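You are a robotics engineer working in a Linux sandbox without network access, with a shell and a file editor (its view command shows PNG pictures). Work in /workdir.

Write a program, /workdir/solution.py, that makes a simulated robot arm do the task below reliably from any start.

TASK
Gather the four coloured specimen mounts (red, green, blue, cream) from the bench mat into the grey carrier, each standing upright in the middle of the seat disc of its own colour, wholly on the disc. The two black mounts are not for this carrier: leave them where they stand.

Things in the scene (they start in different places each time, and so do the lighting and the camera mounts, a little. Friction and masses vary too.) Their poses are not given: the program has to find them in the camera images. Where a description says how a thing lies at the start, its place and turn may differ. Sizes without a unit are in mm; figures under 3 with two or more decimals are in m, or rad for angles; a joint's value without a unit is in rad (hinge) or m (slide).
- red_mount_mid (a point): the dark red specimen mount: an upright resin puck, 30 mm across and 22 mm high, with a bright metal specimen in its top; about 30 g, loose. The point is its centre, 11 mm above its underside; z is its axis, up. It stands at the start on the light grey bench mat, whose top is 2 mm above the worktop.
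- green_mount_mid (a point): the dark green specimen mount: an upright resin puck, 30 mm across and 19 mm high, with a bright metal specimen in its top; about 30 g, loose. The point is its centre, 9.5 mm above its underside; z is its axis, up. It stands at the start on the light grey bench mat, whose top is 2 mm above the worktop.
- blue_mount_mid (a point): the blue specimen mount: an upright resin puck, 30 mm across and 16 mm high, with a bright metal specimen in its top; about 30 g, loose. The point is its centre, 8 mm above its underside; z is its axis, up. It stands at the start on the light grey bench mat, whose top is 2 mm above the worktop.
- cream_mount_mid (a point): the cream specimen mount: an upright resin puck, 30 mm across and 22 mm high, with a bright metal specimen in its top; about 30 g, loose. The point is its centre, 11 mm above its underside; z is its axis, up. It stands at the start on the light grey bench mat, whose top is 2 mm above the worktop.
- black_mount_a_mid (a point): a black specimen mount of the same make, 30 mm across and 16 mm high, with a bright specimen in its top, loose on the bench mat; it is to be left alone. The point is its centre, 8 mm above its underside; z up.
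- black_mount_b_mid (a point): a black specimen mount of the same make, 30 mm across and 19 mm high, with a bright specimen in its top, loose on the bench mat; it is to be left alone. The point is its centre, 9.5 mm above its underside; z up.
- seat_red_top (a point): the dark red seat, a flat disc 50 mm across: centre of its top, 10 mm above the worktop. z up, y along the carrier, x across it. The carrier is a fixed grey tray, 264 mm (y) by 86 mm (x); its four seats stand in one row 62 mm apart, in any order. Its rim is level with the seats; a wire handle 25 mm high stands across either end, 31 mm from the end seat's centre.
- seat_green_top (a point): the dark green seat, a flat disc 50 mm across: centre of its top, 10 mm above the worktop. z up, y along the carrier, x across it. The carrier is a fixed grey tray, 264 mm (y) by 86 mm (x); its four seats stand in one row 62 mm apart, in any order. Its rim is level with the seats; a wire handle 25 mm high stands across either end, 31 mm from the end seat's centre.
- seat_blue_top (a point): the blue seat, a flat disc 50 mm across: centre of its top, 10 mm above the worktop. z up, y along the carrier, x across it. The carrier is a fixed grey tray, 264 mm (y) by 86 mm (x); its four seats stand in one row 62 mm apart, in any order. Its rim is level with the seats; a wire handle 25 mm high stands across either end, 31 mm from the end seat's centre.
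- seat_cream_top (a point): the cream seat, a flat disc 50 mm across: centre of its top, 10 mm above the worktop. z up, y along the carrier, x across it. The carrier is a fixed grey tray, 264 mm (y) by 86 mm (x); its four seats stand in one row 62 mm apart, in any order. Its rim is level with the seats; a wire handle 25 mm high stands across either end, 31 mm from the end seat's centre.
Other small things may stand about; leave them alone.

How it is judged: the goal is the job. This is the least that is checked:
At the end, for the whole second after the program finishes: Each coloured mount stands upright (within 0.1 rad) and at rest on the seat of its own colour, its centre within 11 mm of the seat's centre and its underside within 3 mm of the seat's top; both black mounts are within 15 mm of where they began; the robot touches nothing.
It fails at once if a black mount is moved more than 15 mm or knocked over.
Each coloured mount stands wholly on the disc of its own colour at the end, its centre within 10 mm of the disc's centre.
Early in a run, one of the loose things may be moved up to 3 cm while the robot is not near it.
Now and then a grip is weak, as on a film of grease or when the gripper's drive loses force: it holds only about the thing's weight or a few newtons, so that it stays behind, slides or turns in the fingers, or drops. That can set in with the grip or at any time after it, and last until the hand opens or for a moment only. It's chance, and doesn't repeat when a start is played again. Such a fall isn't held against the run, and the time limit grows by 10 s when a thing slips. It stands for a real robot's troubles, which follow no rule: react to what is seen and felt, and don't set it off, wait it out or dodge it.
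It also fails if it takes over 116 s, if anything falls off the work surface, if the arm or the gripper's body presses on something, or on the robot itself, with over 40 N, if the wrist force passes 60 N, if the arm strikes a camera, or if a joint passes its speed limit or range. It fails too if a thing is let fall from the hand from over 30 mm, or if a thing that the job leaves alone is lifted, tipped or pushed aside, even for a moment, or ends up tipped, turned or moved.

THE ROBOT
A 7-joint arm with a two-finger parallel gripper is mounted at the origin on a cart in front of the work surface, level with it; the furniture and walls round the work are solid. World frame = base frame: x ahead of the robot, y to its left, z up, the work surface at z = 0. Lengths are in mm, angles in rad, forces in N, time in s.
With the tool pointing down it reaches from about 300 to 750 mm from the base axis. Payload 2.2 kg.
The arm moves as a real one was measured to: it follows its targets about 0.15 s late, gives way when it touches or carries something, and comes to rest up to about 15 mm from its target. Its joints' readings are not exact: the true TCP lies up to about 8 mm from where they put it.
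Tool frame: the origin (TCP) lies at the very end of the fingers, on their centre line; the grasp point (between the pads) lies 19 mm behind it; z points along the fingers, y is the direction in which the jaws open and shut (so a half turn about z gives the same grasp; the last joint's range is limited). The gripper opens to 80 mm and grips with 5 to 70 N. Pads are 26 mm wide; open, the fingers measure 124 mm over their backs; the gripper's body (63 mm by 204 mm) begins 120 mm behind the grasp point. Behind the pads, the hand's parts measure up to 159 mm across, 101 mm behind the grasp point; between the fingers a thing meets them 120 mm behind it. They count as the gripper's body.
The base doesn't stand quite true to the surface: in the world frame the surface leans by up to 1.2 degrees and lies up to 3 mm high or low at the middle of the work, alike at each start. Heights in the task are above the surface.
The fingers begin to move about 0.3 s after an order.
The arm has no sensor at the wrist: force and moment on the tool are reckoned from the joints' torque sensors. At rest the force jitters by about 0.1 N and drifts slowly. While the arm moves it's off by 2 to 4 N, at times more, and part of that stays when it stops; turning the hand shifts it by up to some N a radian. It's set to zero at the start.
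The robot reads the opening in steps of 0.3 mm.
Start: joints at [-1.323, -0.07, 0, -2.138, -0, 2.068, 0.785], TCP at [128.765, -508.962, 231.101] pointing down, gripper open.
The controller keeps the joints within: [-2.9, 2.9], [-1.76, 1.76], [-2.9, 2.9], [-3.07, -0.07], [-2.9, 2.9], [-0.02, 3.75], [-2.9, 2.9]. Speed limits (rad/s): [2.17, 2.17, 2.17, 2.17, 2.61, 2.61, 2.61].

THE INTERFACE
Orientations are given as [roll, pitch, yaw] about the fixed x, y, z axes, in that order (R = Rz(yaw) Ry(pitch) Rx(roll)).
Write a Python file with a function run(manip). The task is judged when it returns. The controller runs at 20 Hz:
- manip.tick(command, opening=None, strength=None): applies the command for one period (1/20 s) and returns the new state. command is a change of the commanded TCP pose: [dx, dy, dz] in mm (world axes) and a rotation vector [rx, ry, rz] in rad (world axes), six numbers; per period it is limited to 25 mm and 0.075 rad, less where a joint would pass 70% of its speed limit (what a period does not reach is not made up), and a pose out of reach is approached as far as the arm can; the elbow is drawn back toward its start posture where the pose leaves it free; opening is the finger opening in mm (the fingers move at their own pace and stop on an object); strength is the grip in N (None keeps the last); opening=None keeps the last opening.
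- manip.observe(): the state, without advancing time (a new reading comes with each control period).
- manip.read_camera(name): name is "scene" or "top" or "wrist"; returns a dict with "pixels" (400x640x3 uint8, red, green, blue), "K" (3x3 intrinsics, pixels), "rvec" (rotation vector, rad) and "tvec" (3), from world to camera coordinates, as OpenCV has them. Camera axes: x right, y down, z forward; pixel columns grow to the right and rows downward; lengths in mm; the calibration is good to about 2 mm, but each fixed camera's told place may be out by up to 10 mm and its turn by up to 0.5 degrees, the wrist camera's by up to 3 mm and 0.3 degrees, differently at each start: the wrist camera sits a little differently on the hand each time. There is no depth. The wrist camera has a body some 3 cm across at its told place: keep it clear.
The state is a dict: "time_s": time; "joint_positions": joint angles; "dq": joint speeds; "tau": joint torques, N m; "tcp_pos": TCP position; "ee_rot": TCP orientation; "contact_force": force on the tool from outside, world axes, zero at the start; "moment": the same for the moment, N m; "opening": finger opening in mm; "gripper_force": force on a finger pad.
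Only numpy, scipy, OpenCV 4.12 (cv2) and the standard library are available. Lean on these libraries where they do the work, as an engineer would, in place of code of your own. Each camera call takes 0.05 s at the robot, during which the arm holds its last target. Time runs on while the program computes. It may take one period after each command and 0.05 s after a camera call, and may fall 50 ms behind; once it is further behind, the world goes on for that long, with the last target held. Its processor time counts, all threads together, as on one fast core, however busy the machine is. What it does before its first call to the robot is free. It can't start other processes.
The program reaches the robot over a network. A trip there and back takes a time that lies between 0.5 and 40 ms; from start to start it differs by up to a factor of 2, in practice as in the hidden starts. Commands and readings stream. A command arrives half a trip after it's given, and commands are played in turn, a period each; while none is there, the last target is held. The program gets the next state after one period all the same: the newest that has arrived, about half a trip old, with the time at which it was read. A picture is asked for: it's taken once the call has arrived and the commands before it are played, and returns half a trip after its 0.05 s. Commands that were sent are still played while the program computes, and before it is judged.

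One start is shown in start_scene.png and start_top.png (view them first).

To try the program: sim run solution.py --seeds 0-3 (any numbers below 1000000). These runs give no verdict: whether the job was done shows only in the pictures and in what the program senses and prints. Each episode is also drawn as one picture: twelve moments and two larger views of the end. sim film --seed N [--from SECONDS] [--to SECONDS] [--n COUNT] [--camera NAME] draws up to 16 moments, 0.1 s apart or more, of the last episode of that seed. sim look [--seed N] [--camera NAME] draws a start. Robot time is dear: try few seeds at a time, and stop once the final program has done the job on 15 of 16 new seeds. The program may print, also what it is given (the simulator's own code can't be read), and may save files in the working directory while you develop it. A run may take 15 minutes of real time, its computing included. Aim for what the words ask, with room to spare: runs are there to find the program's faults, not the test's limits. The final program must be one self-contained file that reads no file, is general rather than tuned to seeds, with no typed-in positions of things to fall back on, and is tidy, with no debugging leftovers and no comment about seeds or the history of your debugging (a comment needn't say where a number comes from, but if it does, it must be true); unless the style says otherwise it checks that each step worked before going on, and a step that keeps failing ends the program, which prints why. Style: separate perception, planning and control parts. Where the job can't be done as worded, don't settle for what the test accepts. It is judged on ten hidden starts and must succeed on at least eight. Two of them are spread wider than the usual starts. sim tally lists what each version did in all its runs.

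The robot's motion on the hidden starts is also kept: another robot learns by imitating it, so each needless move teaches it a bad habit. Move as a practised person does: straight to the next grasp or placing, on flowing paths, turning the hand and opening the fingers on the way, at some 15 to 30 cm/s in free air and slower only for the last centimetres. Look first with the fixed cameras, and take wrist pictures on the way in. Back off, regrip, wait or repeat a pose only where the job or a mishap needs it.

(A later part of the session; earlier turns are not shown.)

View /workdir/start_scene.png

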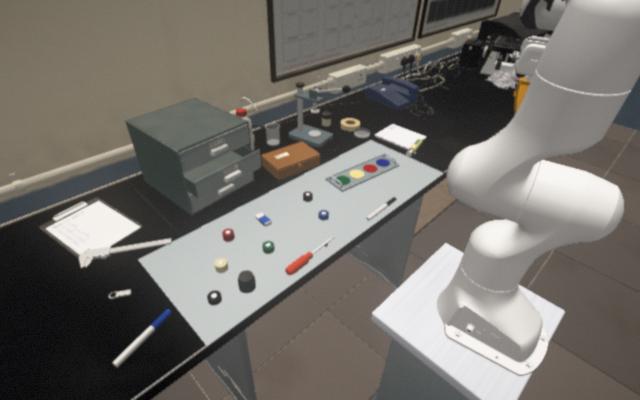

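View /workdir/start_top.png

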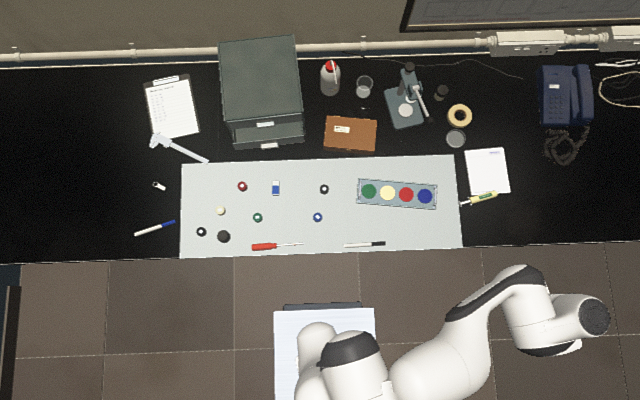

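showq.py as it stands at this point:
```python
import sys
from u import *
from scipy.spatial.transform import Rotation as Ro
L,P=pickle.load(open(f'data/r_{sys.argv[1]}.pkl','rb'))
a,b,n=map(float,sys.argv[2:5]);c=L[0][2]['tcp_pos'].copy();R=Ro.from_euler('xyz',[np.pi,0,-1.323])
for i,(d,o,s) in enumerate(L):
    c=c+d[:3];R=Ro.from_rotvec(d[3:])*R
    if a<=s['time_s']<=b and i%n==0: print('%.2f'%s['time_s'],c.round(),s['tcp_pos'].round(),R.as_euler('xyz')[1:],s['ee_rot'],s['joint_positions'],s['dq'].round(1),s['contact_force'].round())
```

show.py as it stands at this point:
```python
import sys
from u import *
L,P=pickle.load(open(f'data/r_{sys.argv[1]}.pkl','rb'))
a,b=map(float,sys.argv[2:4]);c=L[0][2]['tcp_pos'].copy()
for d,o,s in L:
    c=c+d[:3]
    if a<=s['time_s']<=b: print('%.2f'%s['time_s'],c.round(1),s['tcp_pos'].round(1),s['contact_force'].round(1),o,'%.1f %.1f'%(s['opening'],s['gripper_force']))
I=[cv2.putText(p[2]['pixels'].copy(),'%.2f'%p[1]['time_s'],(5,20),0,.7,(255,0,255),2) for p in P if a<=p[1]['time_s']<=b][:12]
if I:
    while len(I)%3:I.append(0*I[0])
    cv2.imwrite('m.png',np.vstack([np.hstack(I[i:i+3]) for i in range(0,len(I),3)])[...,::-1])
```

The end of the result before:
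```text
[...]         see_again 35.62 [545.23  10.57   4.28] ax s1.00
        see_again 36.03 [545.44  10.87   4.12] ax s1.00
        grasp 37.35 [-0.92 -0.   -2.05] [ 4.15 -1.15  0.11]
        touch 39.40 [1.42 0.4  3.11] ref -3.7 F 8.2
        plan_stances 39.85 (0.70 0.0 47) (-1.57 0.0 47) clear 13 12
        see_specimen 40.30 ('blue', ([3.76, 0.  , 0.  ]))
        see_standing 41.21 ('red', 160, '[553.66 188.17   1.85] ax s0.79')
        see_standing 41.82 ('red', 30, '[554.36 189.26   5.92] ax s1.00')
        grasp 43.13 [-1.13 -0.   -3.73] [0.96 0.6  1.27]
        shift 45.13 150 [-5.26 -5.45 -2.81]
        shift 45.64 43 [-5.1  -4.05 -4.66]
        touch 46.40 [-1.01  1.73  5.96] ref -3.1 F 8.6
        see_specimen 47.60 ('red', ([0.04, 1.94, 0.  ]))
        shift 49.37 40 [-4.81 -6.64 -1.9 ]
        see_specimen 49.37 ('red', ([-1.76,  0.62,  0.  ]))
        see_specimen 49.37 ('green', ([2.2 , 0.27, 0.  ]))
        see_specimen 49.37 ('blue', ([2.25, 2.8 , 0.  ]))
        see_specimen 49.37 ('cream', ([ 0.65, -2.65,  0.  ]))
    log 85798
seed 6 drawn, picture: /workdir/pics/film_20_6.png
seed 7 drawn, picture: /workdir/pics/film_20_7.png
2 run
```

```bash
cd /workdir; python3 showq.py 79314 14 19 3; python3 show.py 79314 0 30 >/dev/null;  python3 showq.py 85798 2.5 9 5; python3 show.py 85798 31.3 34.5; python3 show.py 85798 24 30 >/dev/null
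```

View /workdir/pics/film_20_6.png

View /workdir/m.png

```text
14.03 [ 429. -117.   14.] [ 427. -118.    9.] [0.  1.5] [-3.13 -0.    1.47] [-0.14  0.13 -0.12 -2.58  0.04  2.69 -0.98] [-0. -0.  0. -0.  0. -0. -0.] [-3. -5.  1.]
14.18 [ 423. -116.   20.] [ 427. -118.    9.] [0.  1.5] [-3.13 -0.    1.47] [-0.15  0.13 -0.12 -2.58  0.04  2.69 -0.98] [-0. -0.  0. -0.  0. -0.  0.] [-3. -5.  1.]
14.33 [ 414. -113.   44.] [ 427. -118.   10.] [-0.   1.5] [-3.13 -0.    1.47] [-0.15  0.12 -0.11 -2.58  0.04  2.69 -0.98] [-0.  -0.2  0.  -0.1  0.   0.  -0. ] [-3. -4. -1.]
14.48 [ 413. -110.   64.] [ 427. -117.   26.] [-0.04  1.5 ] [ 3.14 -0.01  1.47] [-0.16  0.07 -0.11 -2.6   0.04  2.67 -0.98] [-0.  -0.5  0.  -0.1  0.  -0.4 -0. ] [-4. -4. -1.]
14.63 [ 415. -109.   73.] [ 425. -115.   53.] [-0.18  1.51] [ 3.13 -0.03  1.47] [-0.17 -0.01 -0.11 -2.6   0.07  2.6  -1.02] [-0.2 -0.5 -0.   0.   0.6 -0.5 -0.7] [-2. -3.  1.]
14.78 [ 419. -108.   72.] [ 416. -116.   68.] [-0.34  1.52] [ 3.13 -0.14  1.47] [-0.2  -0.05 -0.14 -2.59  0.22  2.51 -1.2 ] [-0.3  0.  -0.3  0.2  1.3 -0.7 -1.6] [-2. -3.  1.]
14.93 [ 428. -106.   67.] [ 411. -119.   71.] [-0.44  1.53] [ 3.14 -0.29  1.48] [-0.24 -0.01 -0.18 -2.54  0.4   2.39 -1.43] [-0.3  0.4 -0.2  0.5  1.  -0.7 -1.2] [-4. -4. -0.]
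15.08 [ 434. -103.   62.] [ 419. -116.   66.] [-0.6   1.54] [ 3.14 -0.4   1.49] [-0.28  0.06 -0.19 -2.46  0.52  2.3  -1.56] [-0.2  0.6  0.   0.5  0.7 -0.6 -0.7] [-3. -4. -0.]
15.23 [ 438. -106.   54.] [ 425. -108.   58.] [-0.75  1.56] [-3.13 -0.53  1.5 ] [-0.32  0.17 -0.19 -2.37  0.62  2.18 -1.68] [-0.4  0.8 -0.   0.7  0.6 -1.  -0.8] [-2. -2.  0.]
15.38 [ 443. -108.   40.] [ 428. -113.   48.] [-0.85  1.56] [-3.11 -0.67  1.5 ] [-0.4   0.3  -0.18 -2.26  0.69  2.03 -1.79] [-0.6  0.9  0.1  0.8  0.4 -0.9 -0.6] [-3. -2.  0.]
15.53 [ 441. -105.   30.] [ 432. -118.   32.] [-0.91  1.57] [-3.11 -0.78  1.5 ] [-0.47  0.43 -0.16 -2.15  0.73  1.93 -1.86] [-0.4  0.8  0.2  0.6  0.2 -0.5 -0.4] [-3. -4. -0.]
15.68 [ 437. -104.   26.] [ 434. -112.   15.] [-0.94  1.57] [-3.09 -0.86  1.51] [-0.53  0.52 -0.12 -2.08  0.75  1.87 -1.9 ] [-0.3  0.4  0.2  0.3  0.  -0.3 -0.1] [-2. -2. -2.]
15.83 [ 435. -106.   23.] [ 434. -108.   11.] [-0.95  1.57] [-3.09 -0.9   1.51] [-0.56  0.56 -0.09 -2.06  0.75  1.84 -1.91] [-0.2  0.1  0.1  0.1  0.  -0.1 -0. ] [-2. -2. -2.]
15.98 [ 432. -108.   19.] [ 434. -110.   13.] [-0.95  1.57] [-3.1  -0.92  1.52] [-0.59  0.56 -0.07 -2.05  0.75  1.83 -1.92] [-0.2  0.   0.1  0.  -0.  -0.  -0. ] [-2. -3. -2.]
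16.13 [ 429. -108.   15.] [ 434. -111.   13.] [-0.95  1.57] [-3.11 -0.93  1.51] [-0.62  0.57 -0.06 -2.05  0.75  1.83 -1.92] [-0.2  0.1  0.1 -0.  -0.  -0.  -0. ] [-3. -3. -1.]
16.28 [ 427. -109.   11.] [ 432. -110.   10.] [-0.95  1.57] [-3.11 -0.94  1.51] [-0.64  0.58 -0.04 -2.05  0.75  1.83 -1.93] [-0.1  0.1  0.1  0.  -0.   0.  -0. ] [-3. -3. -1.]
16.43 [ 425. -111.    7.] [ 431. -110.    9.] [-0.95  1.57] [-3.11 -0.95  1.51] [-0.66  0.58 -0.02 -2.05  0.74  1.83 -1.93] [-0.1  0.   0.1  0.  -0.  -0.  -0. ] [-2. -3.  1.]
16.58 [ 424. -111.    5.] [ 429. -110.    9.] [-0.95  1.57] [-3.12 -0.95  1.51] [-0.68  0.59 -0.01 -2.05  0.74  1.83 -1.93] [-0.1  0.   0.1 -0.  -0.  -0.  -0. ] [-2. -3.  2.]
16.73 [ 424. -111.    5.] [ 429. -109.    9.] [-0.95  1.57] [-3.12 -0.96  1.51] [-0.7   0.59  0.01 -2.05  0.73  1.83 -1.93] [-0.1  0.   0.1  0.  -0.  -0.   0. ] [-1. -4.  2.]
16.88 [ 424. -111.    5.] [ 427. -109.    9.] [-0.95  1.57] [-3.12 -0.97  1.52] [-0.71  0.59  0.02 -2.05  0.72  1.83 -1.93] [-0.1  0.   0.1  0.  -0.1  0.   0. ] [-2. -4.  1.]
17.03 [ 424. -111.    5.] [ 427. -109.    9.] [-0.95  1.57] [-3.12 -0.97  1.53] [-0.73  0.59  0.04 -2.05  0.71  1.84 -1.93] [-0.1  0.   0.1  0.  -0.   0.  -0. ] [-1. -4.  1.]
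2.52 [428.   2. 131.] [417. -40. 137.] [-0.38 -0.04] [-3.14 -0.32 -0.13] [-0.38 -0.49  0.38 -2.92  0.38  2.76  0.57] [ 0.6  0.   0.2 -0.2  0.3  0.4 -0. ] [-3.  1.  0.]
2.77 [439.  71. 117.] [426.  28. 127.] [-0.42  0.09] [ 3.14 -0.37  0.  ] [-0.24 -0.45  0.44 -2.94  0.44  2.87  0.57] [ 0.5  0.3  0.2 -0.   0.2  0.5  0. ] [-2.  1.  0.]
3.02 [450. 140. 104.] [433.  94. 114.] [-0.45  0.2 ] [ 3.13 -0.41  0.14] [-0.14 -0.35  0.51 -2.93  0.47  3.01  0.57] [0.3 0.5 0.3 0.1 0.  0.5 0. ] [-3.  0.  0.]
3.27 [462. 209.  91.] [443. 163. 101.] [-0.49  0.31] [ 3.13 -0.45  0.26] [-0.13 -0.21  0.63 -2.87  0.45  3.13  0.61] [-0.4  0.6  0.9  0.3 -0.5  0.5  0.5] [-2.  0. -1.]
3.59 [474. 267.  79.] [455. 203.  88.] [-0.51  0.39] [ 3.13 -0.46  0.32] [-0.45 -0.11  0.97 -2.82  0.28  3.21  0.73] [-1.2  0.1  1.1  0.1 -0.4  0.1  0.3] [-4. -1.  0.]
3.84 [485. 309.  69.] [460. 219.  85.] [-0.52  0.43] [ 3.12 -0.47  0.35] [-0.79 -0.1   1.32 -2.79  0.18  3.23  0.82] [-1.5 -0.   1.5  0.1 -0.4  0.1  0.4] [-3. -0. -1.]
4.09 [495. 349.  63.] [465. 237.  82.] [-0.54  0.47] [ 3.13 -0.48  0.36] [-1.16 -0.1   1.7  -2.76  0.1   3.24  0.89] [-1.5 -0.   1.5  0.2 -0.3  0.   0.3] [-3.  0.  0.]
4.34 [506. 383.  55.] [470. 265.  83.] [-0.55  0.51] [-3.14 -0.49  0.38] [-1.53 -0.1   2.08 -2.71  0.03  3.25  0.96] [-1.4 -0.   1.5  0.2 -0.3  0.   0.2] [-3.  0. -0.]
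4.59 [514. 406.  42.] [479. 289.  80.] [-0.57  0.55] [-3.14 -0.5   0.42] [-1.86 -0.14  2.42 -2.66 -0.08  3.26  1.04] [-1.  -0.3  1.   0.2 -0.5  0.1  0.4] [-3.  1.  0.]
4.84 [518. 427.  34.] [485. 306.  64.] [-0.57  0.57] [ 3.13 -0.51  0.45] [-2.01 -0.21  2.57 -2.61 -0.19  3.29  1.13] [-0.2 -0.3  0.3  0.2 -0.3  0.1  0.3] [-2.  0.  1.]
5.15 [519. 439.  18.] [489. 329.  50.] [-0.57  0.57] [ 3.13 -0.51  0.46] [-2.03 -0.29  2.62 -2.55 -0.26  3.31  1.23] [-0.  -0.2  0.   0.1 -0.2  0.1  0.2] [-3.  1.  1.]
5.40 [514. 440.  -4.] [489. 330.  33.] [-0.58  0.58] [ 3.12 -0.51  0.47] [-2.04 -0.35  2.62 -2.53 -0.3   3.35  1.28] [-0.  -0.3  0.   0.  -0.2  0.3  0.3] [-2.  0.  0.]
5.65 [513. 440.  -8.] [484. 333.  13.] [-0.58  0.58] [ 3.13 -0.51  0.47] [-2.04 -0.42  2.62 -2.53 -0.35  3.42  1.35] [ 0.  -0.2 -0.1  0.  -0.2  0.2  0.2] [-3. -0. -1.]
5.90 [511. 439.  -7.] [487. 332.  13.] [-0.58  0.59] [ 3.13 -0.52  0.47] [-2.04 -0.43  2.59 -2.52 -0.42  3.44  1.4 ] [ 0.1 -0.  -0.1  0.  -0.2  0.   0.2] [-2.  0.  0.]
6.15 [509. 439.  -8.] [485. 333.  15.] [-0.58  0.59] [ 3.13 -0.53  0.47] [-2.01 -0.43  2.56 -2.52 -0.46  3.44  1.45] [ 0.1 -0.  -0.1  0.  -0.2  0.   0.2] [-3.  0. -0.]
6.40 [497. 431.  23.] [485. 331.  17.] [-0.58  0.59] [ 3.13 -0.53  0.48] [-1.97 -0.43  2.51 -2.52 -0.5   3.45  1.49] [ 0.3  0.  -0.3 -0.1 -0.2  0.1  0.1] [-3.  1. -1.]
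6.65 [489. 426.  48.] [483. 335.  47.] [-0.49  0.66] [ 3.13 -0.55  0.5 ] [-1.91 -0.35  2.44 -2.55 -0.57  3.41  1.5 ] [-0.2  0.6  0.2 -0.1 -0.5 -0.6  0.1] [-1.  1.  1.]
6.90 [492. 423.  58.] [478. 327.  60.] [-0.28  0.8 ] [ 3.13 -0.5   0.5 ] [-2.13 -0.23  2.65 -2.56 -0.52  3.28  1.39] [-0.9  0.2  1.  -0.   1.3 -0.4 -1.5] [-2.  1. -0.]
7.15 [486. 425.  62.] [483. 323.  65.] [-0.15  0.91] [ 3.1  -0.43  0.56] [-2.24 -0.19  2.84 -2.53 -0.11  3.14  0.95] [ 0.   0.1  0.2  0.3  1.5 -0.8 -1.7] [-3.  0. -0.]
7.40 [485. 426.  63.] [474. 326.  68.] [0.04 1.06] [ 3.09 -0.29  0.68] [-2.2  -0.18  2.83 -2.44  0.08  2.91  0.67] [ 0.2 -0.  -0.2  0.5  0.2 -1.2 -0.7] [-3.  1. -0.]
7.65 [491. 427.  56.] [469. 326.  77.] [0.24 1.22] [ 3.08 -0.11  0.84] [-2.13 -0.22  2.75 -2.27  0.09  2.58  0.52] [ 0.3 -0.4 -0.3  0.8 -0.  -1.2 -0.6] [-2. -0.  1.]
7.90 [496. 428.  47.] [473. 327.  64.] [0.46 1.4 ] [3.07 0.09 0.99] [-2.04 -0.38  2.67 -2.05  0.09  2.32  0.38] [ 0.3 -0.8 -0.3  1.  -0.  -1.  -0.5] [-3. -1.  0.]
8.15 [499. 425.  46.] [475. 334.  49.] [0.68 1.59] [3.05 0.3  1.15] [-1.95 -0.58  2.6  -1.81  0.09  2.09  0.25] [ 0.4 -0.8 -0.3  0.9  0.  -0.9 -0.5] [-3. -1. -1.]
8.40 [506. 422.  28.] [475. 333.  40.] [0.86 1.79] [3.05 0.5  1.31] [-1.86 -0.77  2.51 -1.62  0.08  1.9   0.13] [ 0.3 -0.8 -0.3  0.6 -0.1 -0.6 -0.4] [-3.  0.  1.]
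8.65 [503. 418.  15.] [480. 327.  20.] [0.95 1.91] [3.04 0.68 1.43] [-1.79 -0.96  2.44 -1.47  0.07  1.79  0.04] [ 0.3 -0.6 -0.4  0.5 -0.  -0.5 -0.3] [-4. -0.  6.]
8.90 [503. 418.  15.] [484. 322.  21.] [0.95 1.91] [3.02 0.77 1.48] [-1.74 -1.05  2.37 -1.41  0.08  1.74 -0.02] [ 0.2 -0.2 -0.3  0.1  0.2 -0.  -0.2] [-4.  1.  3.]
31.30 [567.6  91.1  51.1] [536.9 -20.3  65.6] [-2.6  1.1  1.4] 47.0 47.1 0.0
31.35 [569.7  92.2  46.5] [538.7 -13.4  64.3] [-2.3  0.9  1. ] 47.0 47.1 0.0
31.47 [571.6  92.3  40.9] [542.4  -3.5  59. ] [-2.9  1.  -1.2] 47.0 47.1 0.0
31.52 [571.4  91.3  36.8] [543.8  -3.6  56.8] [-3.1 -0.3 -0.4] 47.0 47.1 0.0
31.57 [573.2  91.   30.6] [545.3  -4.   54.6] [-3.1  0.4  0.5] 47.0 47.1 0.0
31.62 [573.   91.2  25.3] [546.5  -4.3  52. ] [-2.5 -0.   1.3] 47.0 47.1 0.0
31.67 [572.3  91.3  20.9] [547.5  -4.4  48.7] [-2.6  0.5  1.4] 47.0 47.1 0.0
31.72 [571.5  91.3  17.3] [548.2  -4.5  44.6] [-2.9  0.1  1.1] 47.0 47.1 0.0
31.77 [570.7  91.2  14.3] [548.3  -4.7  39.9] [-2.4  0.1 -0.3] 47.0 47.1 0.0
31.82 [569.9  91.2  11.7] [547.8  -5.   34.9] [-3.   0.7  0.6] 47.0 47.1 0.0
31.87 [569.4  91.2   9.6] [547.1  -5.5  30. ] [-3.4  0.7 -0.1] 47.0 47.1 0.0
31.92 [569.1  91.4   8. ] [546.3  -6.   25.6] [-3.4 -0.8 -0.1] 47.0 47.1 0.0
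31.97 [568.9  91.7   7. ] [545.6  -6.5  22. ] [-2.8  0.1  0.2] 0.0 47.1 0.0
32.02 [568.9  92.1   6.6] [545.3  -7.   19. ] [-2.9 -0.1  0.8] 0.0 47.1 0.0
32.07 [568.8  92.5   6.6] [545.4  -7.5  16.6] [-3.1  0.9  0.9] 0.0 47.1 0.0
32.12 [568.7  92.9   6.7] [545.7  -8.1  14.9] [-2.6  0.8  0.8] 0.0 47.1 0.0
32.17 [568.5  93.5   7. ] [546.3  -8.7  13.8] [-2.4  0.8  0.9] 0.0 47.1 0.0
32.22 [568.2  94.2   7.3] [546.9  -9.   13.1] [-2.2  0.6  1.1] 0.0 47.1 0.0
32.27 [567.8  94.9   7.6] [547.3  -9.1  12.6] [-2.9  0.9  0.7] 0.0 45.5 0.0
32.32 [567.4  95.5   8.1] [547.6  -8.9  12.2] [-2.9  1.   0.6] 0.0 41.5 0.0
32.37 [567.   96.1   8.5] [547.6  -8.3  11.9] [-3.4  1.   0.6] 0.0 37.0 0.0
32.42 [566.6  96.5   9. ] [547.7  -7.5  11.8] [-2.8  1.1  0.3] 0.0 32.2 0.0
32.47 [566.3  96.7   9.5] [547.9  -6.6  12. ] [-2.8  1.3 -0.4] 0.0 27.1 8.5
32.52 [565.8  96.7   9.5] [548.3  -5.8  12.5] [-3.3  0.6 -0.2] 0.0 25.8 30.0
32.57 [563.2  96.7  11.7] [548.7  -5.2  13.2] [-3.4  1.2 -0.1] 0.0 25.8 30.0
32.62 [559.7  96.7  16.3] [548.9  -4.8  13.8] [-2.8  1.3 -0.3] 0.0 25.8 30.0
32.67 [555.7  96.7  22.8] [548.4  -5.1  14.4] [-2.3  1.5 -0.4] 0.0 25.8 30.0
32.72 [551.8  96.8  31.4] [547.3  -6.2  15.7] [-1.7  1.  -1.2] 0.0 25.8 30.0
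32.77 [550.3  97.2  39.5] [546.   -8.1  18.5] [-2.1  1.  -2.5] 0.0 25.8 30.0
32.82 [549.2  97.5  46.4] [544.9 -10.6  23.2] [-2.5 -0.1 -2.2] 0.0 25.8 30.0
32.87 [547.1  97.   52.2] [544.1 -12.9  29.9] [-3.1 -0.1 -2.2] 0.0 25.8 30.0
32.92 [544.3  95.4  57. ] [543.7 -13.8  37.7] [-3.7 -0.1 -1.6] 0.0 25.8 30.0
32.97 [542.2  94.1  60.5] [543.3 -13.6  45.7] [-1.9  0.6 -1.3] 0.0 25.8 30.0
33.02 [540.7  93.3  62.8] [542.3 -13.   53.1] [-2.7  0.5 -0.9] 0.0 25.8 30.0
33.07 [539.6  92.7  64.2] [540.3 -13.1  59.4] [-3.3 -0.2 -0.5] 0.0 25.8 30.0
33.12 [538.7  92.2  64.5] [538.  -13.9  64.5] [-3.3  0.6 -0.2] 0.0 25.8 30.0
33.17 [538.1  91.8  64. ] [535.4 -15.   68. ] [-2.3  0.3  0.3] 0.0 25.8 30.0
33.22 [537.8  91.6  63. ] [532.8 -15.   70. ] [-2.2  0.8  1.1] 0.0 25.8 30.0
33.27 [537.8  91.2  62. ] [531.  -13.9  71.3] [-1.4 -0.5  1.1] 0.0 25.8 30.0
33.32 [537.9  90.5  61. ] [529.8 -12.4  72. ] [-1.5 -0.3  0.8] 0.0 25.8 30.0
33.37 [538.1  89.4  60. ] [528.8 -11.2  72. ] [-1.2 -0.1 -0.5] 0.0 25.8 30.0
33.42 [538.4  88.2  59. ] [527.7 -10.3  71.7] [-1.7  0.3  0. ] 0.0 25.8 30.0
33.47 [538.8  87.   57.9] [526.8  -9.5  71.2] [-3.1 -0.5 -0.4] 0.0 25.8 30.0
33.52 [539.4  85.7  56.9] [526.4  -8.4  70.8] [-3.4 -1.3 -0.9] 0.0 25.8 30.0
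33.57 [540.   84.2  55.9] [526.9  -7.   70.7] [-3.  -1.  -1.5] 0.0 25.8 30.0
33.62 [540.3  82.5  54.9] [528.1  -5.5  71. ] [-3.  -0.9 -0.6] 0.0 25.8 30.0
33.67 [540.3  80.4  53.6] [529.7  -4.4  71.4] [-3.  -1.   1.2] 0.0 25.8 30.0
33.72 [539.9  78.2  52.3] [531.1  -3.8  71.4] [-2.7 -0.6  0. ] 0.0 25.8 30.0
33.77 [539.4  76.1  50.9] [531.9  -3.9  70.6] [-2.3 -0.7  0.2] 0.0 25.8 30.0
33.82 [539.   74.2  49.7] [531.8  -4.7  69. ] [-3.  -1.2  0.9] 0.0 25.8 30.0
33.87 [539.   72.5  48.5] [530.9  -6.   66.8] [-2.6 -0.9  1.1] 0.0 25.8 30.0
33.92 [539.3  71.   47.5] [529.6  -7.4  64.1] [-1.8 -0.4  0.6] 0.0 25.8 30.0
33.97 [539.9  69.8  46.8] [528.4  -8.9  61.3] [-2.3 -0.5  0. ] 0.0 25.8 30.0
34.02 [540.6  68.8  46.2] [527.4 -10.3  58.6] [-3.  -0.2  0.8] 0.0 17.6 0.0
34.07 [541.3  68.   45.9] [526.9 -11.5  56.1] [-2.8  0.3  0.9] 0.0 7.7 0.0
34.12 [540.3  67.4  47.8] [527.  -12.4  53.8] [-2.9  0.1  1.5] 47.0 2.7 0.0
34.17 [538.8  66.9  51.9] [527.4 -13.5  51.5] [-1.9  0.   1.3] 47.0 1.1 0.0
34.22 [537.9  64.8  54.7] [527.5 -15.   49.4] [-2.7  0.9  0.4] 47.0 0.5 0.0
34.27 [536.1  61.3  57.2] [527.  -17.1  48.5] [-1.8  0.5 -0.9] 47.0 0.5 0.0
34.32 [533.9  57.   59.3] [526.1 -19.9  48.8] [-1.2  0.5 -0.1] 47.0 0.5 0.0
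34.37 [532.2  53.7  61. ] [524.6 -23.   49.8] [-3.1  0.7 -1. ] 47.0 0.5 0.0
34.42 [531.   51.3  62.9] [522.9 -26.9  51.8] [-1.5  2.5 -1.3] 47.0 2.1 0.0
34.47 [530.3  49.9  64.9] [520.8 -32.   54.5] [-2.   2.1 -1.3] 47.0 5.9 0.0
```

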